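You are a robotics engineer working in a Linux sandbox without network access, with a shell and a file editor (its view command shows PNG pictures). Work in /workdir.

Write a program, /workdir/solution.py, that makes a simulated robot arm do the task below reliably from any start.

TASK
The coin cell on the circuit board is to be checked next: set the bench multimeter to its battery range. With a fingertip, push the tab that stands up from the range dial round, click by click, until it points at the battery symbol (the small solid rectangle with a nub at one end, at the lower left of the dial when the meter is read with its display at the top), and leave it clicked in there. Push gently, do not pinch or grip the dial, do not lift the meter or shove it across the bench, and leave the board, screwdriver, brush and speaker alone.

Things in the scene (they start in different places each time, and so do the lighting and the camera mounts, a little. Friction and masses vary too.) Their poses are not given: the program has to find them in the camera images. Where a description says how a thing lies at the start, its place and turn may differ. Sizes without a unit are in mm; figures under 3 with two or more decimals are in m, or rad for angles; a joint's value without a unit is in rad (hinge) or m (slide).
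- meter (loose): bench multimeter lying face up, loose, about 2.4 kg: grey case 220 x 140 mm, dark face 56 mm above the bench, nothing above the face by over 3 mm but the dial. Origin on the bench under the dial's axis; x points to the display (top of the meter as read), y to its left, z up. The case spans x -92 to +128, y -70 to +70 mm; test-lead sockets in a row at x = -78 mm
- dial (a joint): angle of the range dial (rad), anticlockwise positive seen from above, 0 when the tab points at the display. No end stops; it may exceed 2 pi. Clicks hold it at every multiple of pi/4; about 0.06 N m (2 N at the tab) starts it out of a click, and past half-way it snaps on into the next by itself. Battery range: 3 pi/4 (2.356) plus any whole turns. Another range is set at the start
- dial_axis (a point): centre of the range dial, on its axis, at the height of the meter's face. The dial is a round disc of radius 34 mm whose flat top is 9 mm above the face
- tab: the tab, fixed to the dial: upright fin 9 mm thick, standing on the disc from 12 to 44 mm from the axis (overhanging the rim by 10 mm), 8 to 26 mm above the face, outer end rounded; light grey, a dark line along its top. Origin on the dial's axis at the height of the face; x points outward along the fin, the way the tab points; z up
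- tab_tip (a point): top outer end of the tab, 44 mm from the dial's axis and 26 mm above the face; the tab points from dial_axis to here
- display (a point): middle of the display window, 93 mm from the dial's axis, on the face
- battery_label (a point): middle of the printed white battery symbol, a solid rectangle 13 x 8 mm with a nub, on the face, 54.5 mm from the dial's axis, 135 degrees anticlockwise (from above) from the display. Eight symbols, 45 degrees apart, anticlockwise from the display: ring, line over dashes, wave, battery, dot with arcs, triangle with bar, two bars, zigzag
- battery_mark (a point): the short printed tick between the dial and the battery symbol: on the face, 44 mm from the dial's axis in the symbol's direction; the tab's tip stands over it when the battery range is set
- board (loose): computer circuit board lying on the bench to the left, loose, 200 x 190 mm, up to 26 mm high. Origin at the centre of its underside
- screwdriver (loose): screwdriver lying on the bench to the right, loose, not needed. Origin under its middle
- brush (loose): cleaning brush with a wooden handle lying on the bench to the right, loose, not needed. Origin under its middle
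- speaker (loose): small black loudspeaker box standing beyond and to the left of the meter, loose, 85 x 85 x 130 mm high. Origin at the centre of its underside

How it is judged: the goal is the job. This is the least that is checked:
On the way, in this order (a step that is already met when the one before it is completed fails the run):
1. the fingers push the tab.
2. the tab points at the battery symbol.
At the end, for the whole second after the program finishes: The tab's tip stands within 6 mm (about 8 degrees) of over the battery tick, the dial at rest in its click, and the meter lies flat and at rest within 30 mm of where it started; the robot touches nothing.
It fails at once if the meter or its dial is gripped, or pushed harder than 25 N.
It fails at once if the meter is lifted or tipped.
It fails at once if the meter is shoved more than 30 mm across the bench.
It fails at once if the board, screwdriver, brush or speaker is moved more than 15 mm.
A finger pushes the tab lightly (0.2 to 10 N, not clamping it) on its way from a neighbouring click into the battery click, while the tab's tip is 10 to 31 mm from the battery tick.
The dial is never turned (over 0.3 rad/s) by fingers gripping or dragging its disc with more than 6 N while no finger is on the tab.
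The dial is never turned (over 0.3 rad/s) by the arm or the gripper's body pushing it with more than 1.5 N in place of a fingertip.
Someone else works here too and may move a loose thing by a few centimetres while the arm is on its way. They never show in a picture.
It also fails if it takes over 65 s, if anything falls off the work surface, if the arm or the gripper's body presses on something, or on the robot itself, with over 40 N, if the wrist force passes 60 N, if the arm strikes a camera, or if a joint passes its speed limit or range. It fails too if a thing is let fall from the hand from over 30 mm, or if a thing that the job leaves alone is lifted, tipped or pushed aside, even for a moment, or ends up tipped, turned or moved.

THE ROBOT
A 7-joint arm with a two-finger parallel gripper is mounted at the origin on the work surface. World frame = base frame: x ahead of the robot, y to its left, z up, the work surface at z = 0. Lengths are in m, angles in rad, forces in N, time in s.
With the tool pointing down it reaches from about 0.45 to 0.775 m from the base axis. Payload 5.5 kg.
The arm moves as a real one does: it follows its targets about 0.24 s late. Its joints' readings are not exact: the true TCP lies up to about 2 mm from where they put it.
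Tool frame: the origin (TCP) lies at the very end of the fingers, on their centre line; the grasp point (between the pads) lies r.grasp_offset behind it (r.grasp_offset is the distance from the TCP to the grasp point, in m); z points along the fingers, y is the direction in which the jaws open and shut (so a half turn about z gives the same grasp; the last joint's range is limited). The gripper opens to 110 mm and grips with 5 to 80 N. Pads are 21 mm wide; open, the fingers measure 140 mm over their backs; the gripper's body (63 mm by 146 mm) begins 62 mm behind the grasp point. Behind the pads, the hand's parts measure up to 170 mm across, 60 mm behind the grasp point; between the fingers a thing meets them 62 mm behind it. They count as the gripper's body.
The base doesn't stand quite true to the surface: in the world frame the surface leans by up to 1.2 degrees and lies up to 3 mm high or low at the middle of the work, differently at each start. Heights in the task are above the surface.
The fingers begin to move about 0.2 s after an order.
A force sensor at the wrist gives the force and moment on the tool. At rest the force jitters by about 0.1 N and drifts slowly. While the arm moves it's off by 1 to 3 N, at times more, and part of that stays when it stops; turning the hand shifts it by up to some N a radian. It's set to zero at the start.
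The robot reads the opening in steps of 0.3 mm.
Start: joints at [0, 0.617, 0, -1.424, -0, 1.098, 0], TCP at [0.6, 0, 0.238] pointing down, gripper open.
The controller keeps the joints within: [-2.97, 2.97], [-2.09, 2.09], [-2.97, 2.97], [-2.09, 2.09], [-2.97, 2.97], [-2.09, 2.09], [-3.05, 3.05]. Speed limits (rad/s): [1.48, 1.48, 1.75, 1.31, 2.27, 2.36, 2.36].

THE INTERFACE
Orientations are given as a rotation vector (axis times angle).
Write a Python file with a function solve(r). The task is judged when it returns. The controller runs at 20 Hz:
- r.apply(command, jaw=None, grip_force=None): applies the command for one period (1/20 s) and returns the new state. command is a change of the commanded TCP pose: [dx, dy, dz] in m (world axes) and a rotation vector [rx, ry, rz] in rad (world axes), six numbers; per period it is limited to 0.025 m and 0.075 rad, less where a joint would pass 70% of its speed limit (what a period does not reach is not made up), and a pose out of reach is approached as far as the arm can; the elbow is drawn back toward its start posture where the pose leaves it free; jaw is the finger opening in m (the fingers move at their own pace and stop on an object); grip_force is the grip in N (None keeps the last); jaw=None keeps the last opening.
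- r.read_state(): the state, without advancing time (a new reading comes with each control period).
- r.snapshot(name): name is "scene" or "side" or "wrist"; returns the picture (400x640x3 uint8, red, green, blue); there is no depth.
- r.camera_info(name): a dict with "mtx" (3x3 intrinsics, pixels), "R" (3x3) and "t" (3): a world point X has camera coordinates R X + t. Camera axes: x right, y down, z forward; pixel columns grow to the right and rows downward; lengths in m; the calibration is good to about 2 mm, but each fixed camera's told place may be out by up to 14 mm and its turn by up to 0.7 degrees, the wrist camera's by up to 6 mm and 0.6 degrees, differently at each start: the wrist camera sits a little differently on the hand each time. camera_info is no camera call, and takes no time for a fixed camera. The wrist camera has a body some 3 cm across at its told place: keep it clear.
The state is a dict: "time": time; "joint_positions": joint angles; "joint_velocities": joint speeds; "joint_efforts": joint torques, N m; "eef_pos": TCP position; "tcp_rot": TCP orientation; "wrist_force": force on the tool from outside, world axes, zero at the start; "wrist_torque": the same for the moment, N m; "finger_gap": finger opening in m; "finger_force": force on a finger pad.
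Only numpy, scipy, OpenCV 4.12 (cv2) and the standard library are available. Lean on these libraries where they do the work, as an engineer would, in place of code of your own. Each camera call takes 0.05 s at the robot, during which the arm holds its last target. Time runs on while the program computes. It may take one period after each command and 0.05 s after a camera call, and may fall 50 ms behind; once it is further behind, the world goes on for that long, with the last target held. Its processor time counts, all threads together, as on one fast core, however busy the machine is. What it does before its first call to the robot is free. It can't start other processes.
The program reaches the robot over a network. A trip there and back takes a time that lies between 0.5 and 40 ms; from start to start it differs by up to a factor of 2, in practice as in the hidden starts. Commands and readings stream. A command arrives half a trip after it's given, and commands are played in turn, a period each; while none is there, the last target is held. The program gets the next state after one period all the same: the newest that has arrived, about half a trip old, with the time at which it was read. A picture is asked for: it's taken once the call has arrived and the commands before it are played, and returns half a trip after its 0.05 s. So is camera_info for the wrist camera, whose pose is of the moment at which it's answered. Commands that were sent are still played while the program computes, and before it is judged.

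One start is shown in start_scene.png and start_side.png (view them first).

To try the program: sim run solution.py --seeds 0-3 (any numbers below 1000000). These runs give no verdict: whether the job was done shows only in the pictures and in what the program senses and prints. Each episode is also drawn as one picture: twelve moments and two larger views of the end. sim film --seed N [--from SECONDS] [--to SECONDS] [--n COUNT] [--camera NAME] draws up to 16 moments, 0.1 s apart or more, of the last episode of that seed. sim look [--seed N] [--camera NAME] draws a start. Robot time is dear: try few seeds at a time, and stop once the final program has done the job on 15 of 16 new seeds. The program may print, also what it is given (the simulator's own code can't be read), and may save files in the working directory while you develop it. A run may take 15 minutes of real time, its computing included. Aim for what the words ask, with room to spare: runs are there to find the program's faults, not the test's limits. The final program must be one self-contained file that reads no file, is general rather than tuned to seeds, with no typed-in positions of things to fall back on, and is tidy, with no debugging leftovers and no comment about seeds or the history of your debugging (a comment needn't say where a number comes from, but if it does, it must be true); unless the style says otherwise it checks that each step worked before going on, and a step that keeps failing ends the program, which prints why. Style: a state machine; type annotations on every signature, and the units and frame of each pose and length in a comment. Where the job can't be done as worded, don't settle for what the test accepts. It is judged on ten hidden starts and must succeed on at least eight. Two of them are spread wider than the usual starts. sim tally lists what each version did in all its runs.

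View /workdir/start_scene.png

View /workdir/start_side.png

```bash
cd /workdir; ls -la; sim --help; sim run --help; sim look --help; python3 -V; nproc
```

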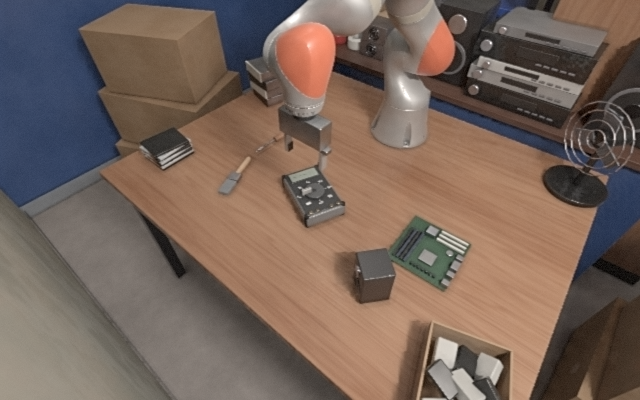

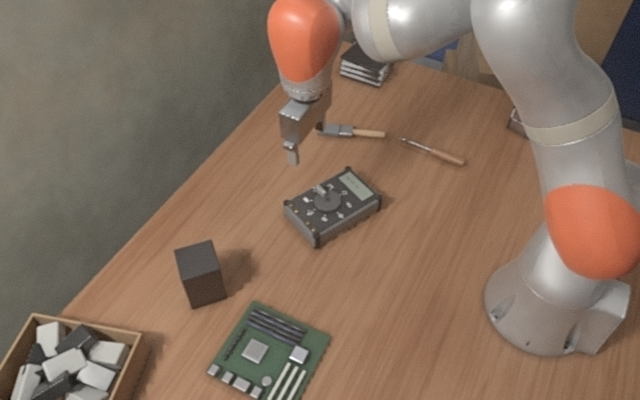

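```text
total 696
drwxr-xr-x  3 agent agent   4096 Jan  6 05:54 .
drwxr-xr-x 23 root  root    4096 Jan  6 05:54 ..
drwxr-xr-x  2 agent agent   4096 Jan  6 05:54 pics
-rw-r--r--  1 agent agent 357101 Jan  1  1970 start_scene.png
-rw-r--r--  1 agent agent 337868 Jan  1  1970 start_side.png
usage: sim [-h] {run,look,film,tally} ...

positional arguments:
  {run,look,film,tally}

options:
  -h, --help            show this help message and exit
usage: sim run [-h] [--seeds SEEDS] [--film] program

positional arguments:
  program

options:
  -h, --help     show this help message and exit
  --seeds SEEDS
  --film
usage: sim look [-h] [--seed SEED] [--camera CAMERA]

options:
  -h, --help       show this help message and exit
  --seed SEED
  --camera CAMERA
Python 3.13.15
4
```

```bash
cd /workdir; for s in 0 1 2; do sim look --seed $s --camera wrist; done; sim look --seed 1; ls pics; python3 -c "import cv2,scipy,numpy;print(cv2.__version__,scipy.__version__,numpy.__version__)"; pip list 2>/dev/null
```

```text
picture: /workdir/pics/look_1.png
picture: /workdir/pics/look_2.png
picture: /workdir/pics/look_3.png
picture: /workdir/pics/look_4.png
look_1.png
look_2.png
look_3.png
look_4.png
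4.12.0 1.16.1 2.3.5
```

View /workdir/pics/look_1.png

View /workdir/pics/look_2.png

View /workdir/pics/look_3.png

View /workdir/pics/look_4.png

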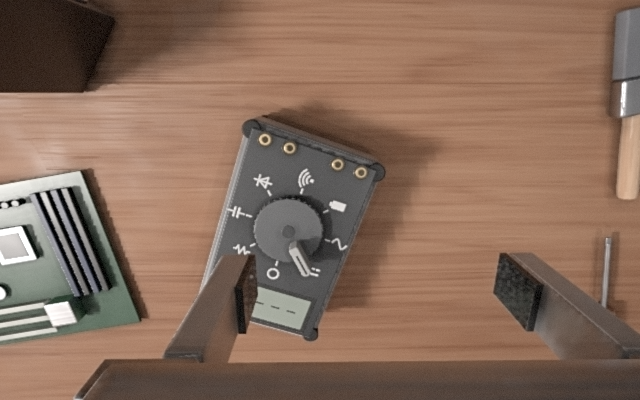

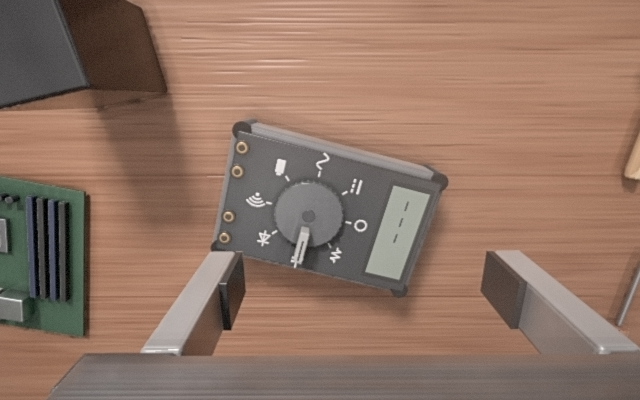

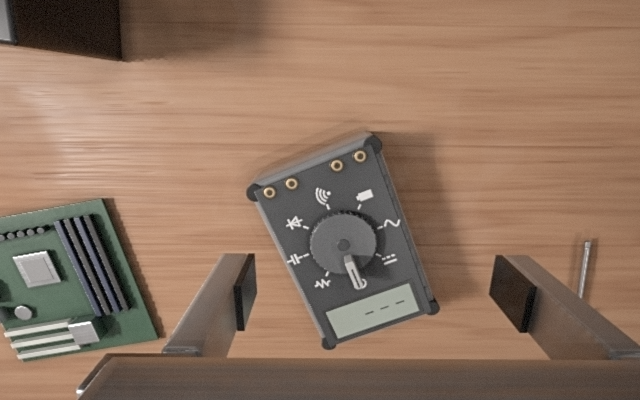

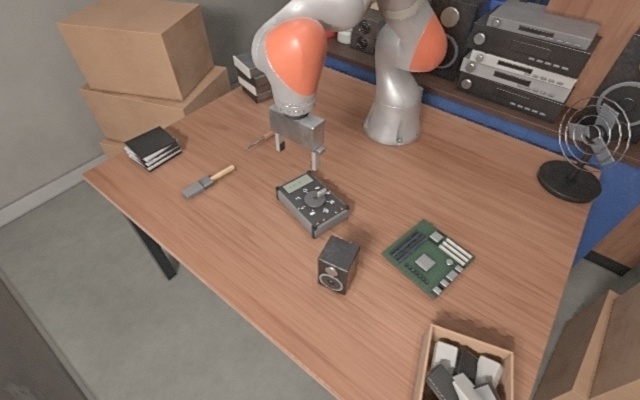

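```bash
cd /workdir; mkdir -p data; cat > probe.py <<'E'
import numpy as np, cv2, pickle, time
from scipy.spatial.transform import Rotation as Ro
np.set_printoptions(precision=4,suppress=True)
def solve(r):
    s=r.read_state(); print(s, r.grasp_offset)
    out=[]
    def snap():
        im=r.snapshot('wrist'); ci=r.camera_info('wrist'); s=r.read_state(); out.append((im,ci,s))
        Rt=Ro.from_rotvec(s['tcp_rot']).as_matrix(); C=-np.array(ci['R']).T@ci['t']
        print(s['time'],s['eef_pos'],s['finger_gap'],'cam in tool',Rt.T@(C-s['eef_pos']),s['wrist_force'])
        return ci,Rt
    ci,Rt=snap(); print(ci, Rt, Rt.T@np.array(ci['R']).T)
    for n in ('scene','side'):
        c=r.camera_info(n); print(n,c,-np.array(c['R']).T@c['t'])
    def mv(d,n):
        for i in range(n): r.apply(np.array(d)/n,jaw=0.0,grip_force=10)
        for i in range(14): r.apply(np.zeros(6))
    mv([0,0,0,0,0,0],20); snap()
    mv([0,0,-.08,0,0,0],20); snap()
    mv([-.04,0,-.03,0,0,0],20); snap()
    mv([.04,0,0,0,0,1.],25); snap()
    mv([0,0,0,0,0,-2.],45); snap()
    pickle.dump(out,open('data/p_%d.pkl'%(time.time()*10),'wb'))
E
sim run probe.py --seeds 0-1; ls data pics
```

```text
seed 0: ran (11.72 s)
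  peaks (forces smoothed over 0.04 s; joint_speed as a share of its limit): {'wrist_N': 0.7, 'joint_speed': 0.34}
  printed:
    {'time': 0.0, 'joint_positions': array([-0.    ,  0.6173,  0.    , -1.4244, -0.    ,  1.0983,  0.    ]), 'joint_velocities': array([-0.001 , -0.0006, -0.0008, -0.0002,  0.0005,  0.0014,  0.0001]), 'joint_efforts': array([ -0.6717, -60.1665,  -0.77  ,  24.7487,  -0.68  ,  -0.0141,
             0.0057]), 'eef_pos': array([0.6   , 0.    , 0.2375]), 'tcp_rot': array([0.  , 3.14, 0.  ]), 'wrist_force': array([0., 0., 0.]), 'wrist_torque': array([-0.0014, -0.0009, -0.0021]), 'finger_force': 0.0, 'finger_gap': 0.110461} 0.0125
    0.0667 [0.6    0.     0.2375] 0.110461 cam in tool [-0.0757  0.0209 -0.1388] [ 0.0281  0.0464 -0.045 ]
    {'mtx': array([[334.3893,   0.    , 322.718 ],
           [  0.    , 334.3893, 195.6647],
           [  0.    ,   0.    ,   1.    ]]), 'R': array([[-0.0004, -1.    ,  0.0004],
           [-0.9549,  0.0005,  0.2968],
           [-0.2968, -0.0003, -0.9549]]), 't': array([0.021 , 0.5333, 0.56  ])} [[-1.     -0.      0.0016]
     [-0.      1.      0.    ]
     [-0.0016  0.     -1.    ]] [[ 0.0004  0.9545  0.2983]
     [-1.      0.0005 -0.0003]
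     [-0.0004 -0.2983  0.9545]]
    scene {'mtx': array([[340.8482,   0.    , 319.8268],
           [  0.    , 340.8482, 193.41  ],
           [  0.    ,   0.    ,   1.    ]]), 'R': array([[-0.6389,  0.7689,  0.0228],
           [ 0.5646,  0.4889, -0.665 ],
           [-0.5225, -0.412 , -0.7465]]), 't': array([ 0.3167, -0.264 ,  1.4708])} [1.1198 0.4915 0.9153]
    side {'mtx': array([[523.447 ,   0.    , 327.9451],
           [  0.    , 523.447 , 202.5584],
           [  0.    ,   0.    ,   1.    ]]), 'R': array([[-0.8812, -0.4727,  0.0117],
           [-0.3688,  0.6715, -0.6427],
           [ 0.2959, -0.5707, -0.766 ]]), 't': array([0.4903, 0.2354, 1.1778])} [0.1703 0.7458 1.0477]
    1.8417 [0.6    0.     0.2375] 0.000586 cam in tool [-0.0757  0.0209 -0.1388] [ 0.0014  0.0023 -0.0066]
    3.6167 [0.6    0.     0.1576] 0.000586 cam in tool [-0.0757  0.0209 -0.1389] [-0.3097  0.1609  0.026 ]
    5.3917 [ 0.5601 -0.      0.1275] 0.000586 cam in tool [-0.0757  0.0209 -0.1389] [-0.0892  0.0827  0.04  ]
    7.4083 [0.6    0.     0.1275] 0.000586 cam in tool [-0.0757  0.0209 -0.1389] [-2.0981 -0.467  -0.0501]
    10.425 [ 0.6    -0.      0.1275] 0.000586 cam in tool [-0.0757  0.0209 -0.1388] [ 1.5531 -1.179   0.0894]
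seed 1: ran (11.7 s)
  peaks (forces smoothed over 0.04 s; joint_speed as a share of its limit): {'wrist_N': 0.7, 'joint_speed': 0.34}
  printed:
    {'time': 0.0, 'joint_positions': array([ 0.    ,  0.6173,  0.    , -1.4244,  0.    ,  1.0983, -0.    ]), 'joint_velocities': array([-0.0008,  0.    ,  0.001 ,  0.0011,  0.0006,  0.0014,  0.0003]), 'joint_efforts': array([  0.0584, -59.6033,  -0.4003,  25.0139,  -0.6436,  -0.0669,
             0.0055]), 'eef_pos': array([0.6   , 0.    , 0.2375]), 'tcp_rot': array([-0.  ,  3.14,  0.  ]), 'wrist_force': array([0., 0., 0.]), 'wrist_torque': array([ 0.002 , -0.0047,  0.0014]), 'finger_force': 0.0, 'finger_gap': 0.110461} 0.0125
    0.0667 [ 0.6    -0.      0.2375] 0.110461 cam in tool [-0.0757  0.0209 -0.1388] [ 0.0041  0.0195 -0.018 ]
    {'mtx': array([[334.3893,   0.    , 322.718 ],
           [  0.    , 334.3893, 195.6647],
           [  0.    ,   0.    ,   1.    ]]), 'R': array([[-0.0004, -1.    ,  0.0004],
           [-0.9549,  0.0005,  0.2968],
           [-0.2968, -0.0003, -0.9549]]), 't': array([0.021 , 0.5333, 0.56  ])} [[-1.      0.      0.0016]
     [ 0.      1.      0.    ]
     [-0.0016  0.     -1.    ]] [[ 0.0004  0.9545  0.2983]
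     [-1.      0.0005 -0.0003]
     [-0.0004 -0.2983  0.9545]]
    scene {'mtx': array([[340.8482,   0.    , 319.8268],
           [  0.    , 340.8482, 193.41  ],
           [  0.    ,   0.    ,   1.    ]]), 'R': array([[-0.6157,  0.7878,  0.0174],
           [ 0.5679,  0.459 , -0.6832],
           [-0.5462, -0.4108, -0.73  ]]), 't': array([ 0.3062, -0.2878,  1.4426])} [1.1399 0.4835 0.8511]
    side {'mtx': array([[523.447 ,   0.    , 327.9451],
           [  0.    , 523.447 , 202.5584],
           [  0.    ,   0.    ,   1.    ]]), 'R': array([[-0.8989, -0.4382,  0.005 ],
           [-0.3377,  0.6852, -0.6453],
           [ 0.2794, -0.5817, -0.7639]]), 't': array([0.5013, 0.2165, 1.2045])} [0.1872 0.7721 1.0573]
    1.8333 [ 0.6    -0.      0.2375] 0.000586 cam in tool [-0.0757  0.0209 -0.1388] [-0.0186 -0.0427 -0.0537]
    3.6 [0.6    0.     0.1576] 0.000586 cam in tool [-0.0757  0.0209 -0.1388] [ 0.1456  0.2733 -0.0428]
    5.3667 [ 0.5601 -0.      0.1275] 0.000586 cam in tool [-0.0757  0.0209 -0.1388] [0.215  0.2273 0.3811]
    7.3833 [0.6    0.     0.1275] 0.000586 cam in tool [-0.0757  0.0209 -0.1388] [0.3145 1.177  0.1035]
    10.4 [ 0.6    -0.      0.1275] 0.000586 cam in tool [-0.0757  0.0209 -0.1388] [-1.1296 -0.0834 -0.0004]
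seed 0 drawn, picture: /workdir/pics/film_2_0.png
seed 1 drawn, picture: /workdir/pics/film_2_1.png
2 run
data:
p_17992149639.pkl
p_17992149648.pkl

pics:
film_2_0.png
film_2_1.png
look_1.png
look_2.png
look_3.png
look_4.png
```

```bash
cd /workdir; cat > mont.py <<'E'
import pickle,sys,cv2,numpy as np
d=pickle.load(open(sys.argv[1],'rb'))
ims=[x[0][...,::-1] for x in d]
while len(ims)%2: ims.append(ims[0]*0)
cv2.imwrite(sys.argv[2],np.vstack([np.hstack(ims[i:i+2]) for i in range(0,len(ims),2)]))
E
i=0; for f in data/p_*; do python3 mont.py $f m$i.png; i=$((i+1)); done
```

View /workdir/m0.png

View /workdir/m1.png

View /workdir/pics/film_2_0.png

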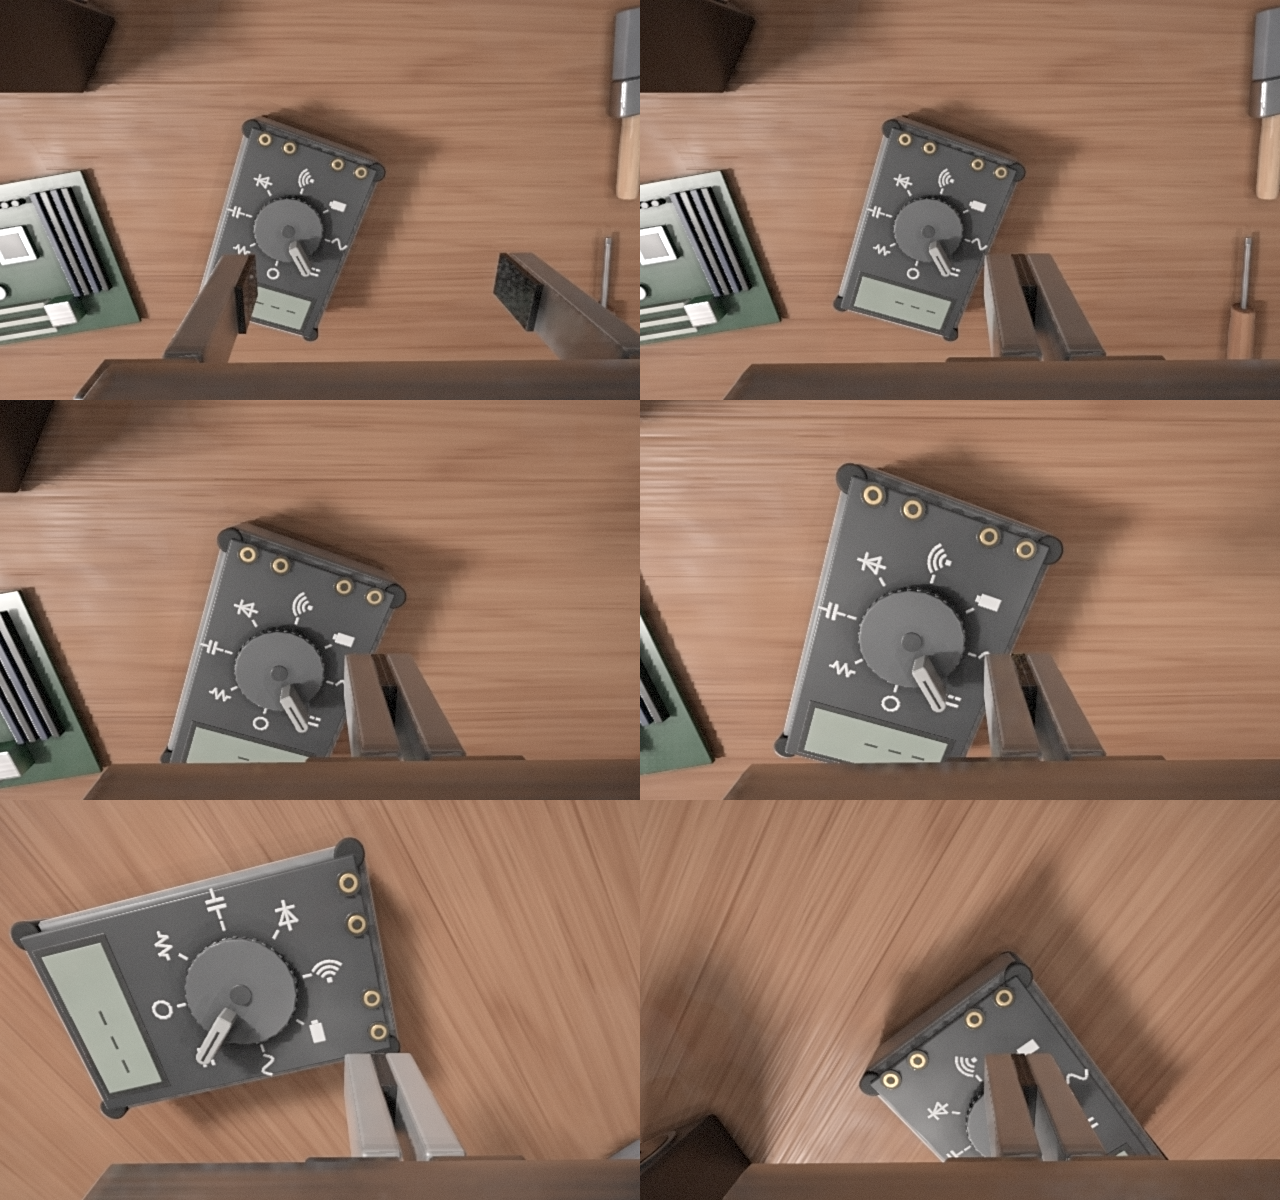

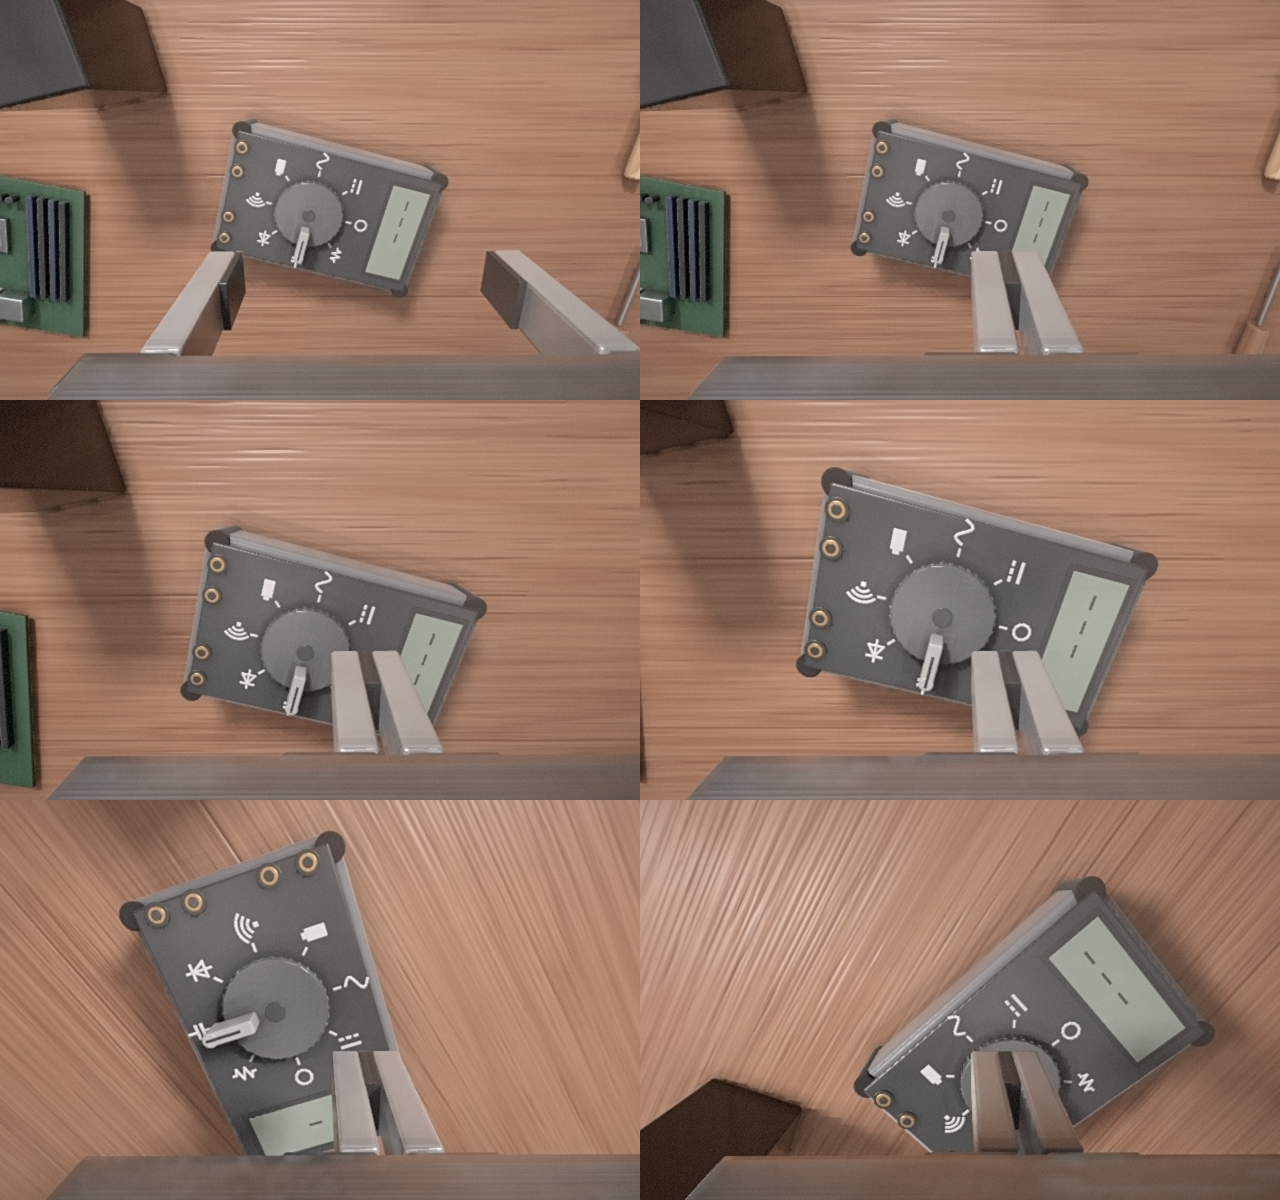

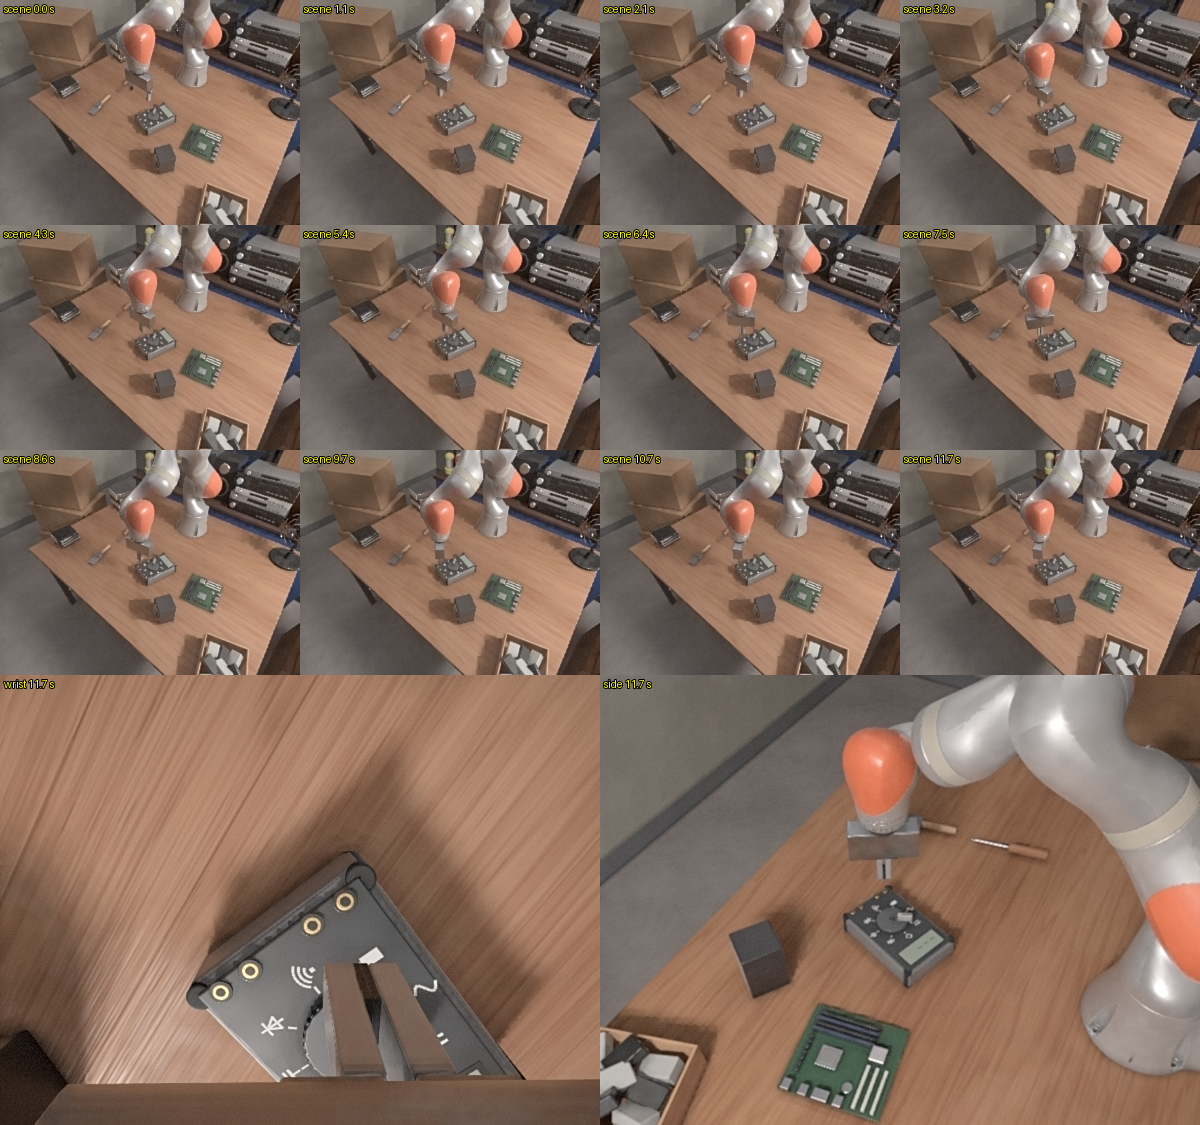

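```bash
cd /workdir; cat > rect0.py <<'E'
import pickle,glob,cv2,numpy as np
fs=sorted(glob.glob('data/p_*'))
# hand-picked symbol/tick anchors -> first rectification via told camera
out=[]
for f,k,c,disp in [(fs[0],4,(241,195),(89,215)),(fs[1],3,(302,217),(445,255))]:
    im,ci,s=pickle.load(open(f,'rb'))[k]
    K,R,t=ci['mtx'],ci['R'],ci['t'];C=-R.T@t
    def bp(p,z):
        d=R.T@np.linalg.solve(K,[*p,1]);return C+d*(z-C[2])/d[2]
    o=bp(c,.066);o[2]=.056;d=bp(disp,.056)-o;print(o,np.linalg.norm(d));d/=np.linalg.norm(d);e=np.cross([0,0,1],d)
    S=6000
    A=np.c_[d/S,-e/S,o-d*.1+e*.08]
    H=K@(R@A+np.outer(t,[0,0,1]))
    out.append(cv2.warpPerspective(im[...,::-1],H,(1400,960),flags=cv2.INTER_CUBIC|cv2.WARP_INVERSE_MAP))
    cv2.imwrite('r%d.png'%len(out),out[-1])
E
python3 rect0.py
```

View /workdir/r1.png

View /workdir/r2.png

```text
[0.54668966 0.05047157 0.056     ] 0.10692927505054609
[0.5589029  0.03413114 0.056     ] 0.10371799197334218
```

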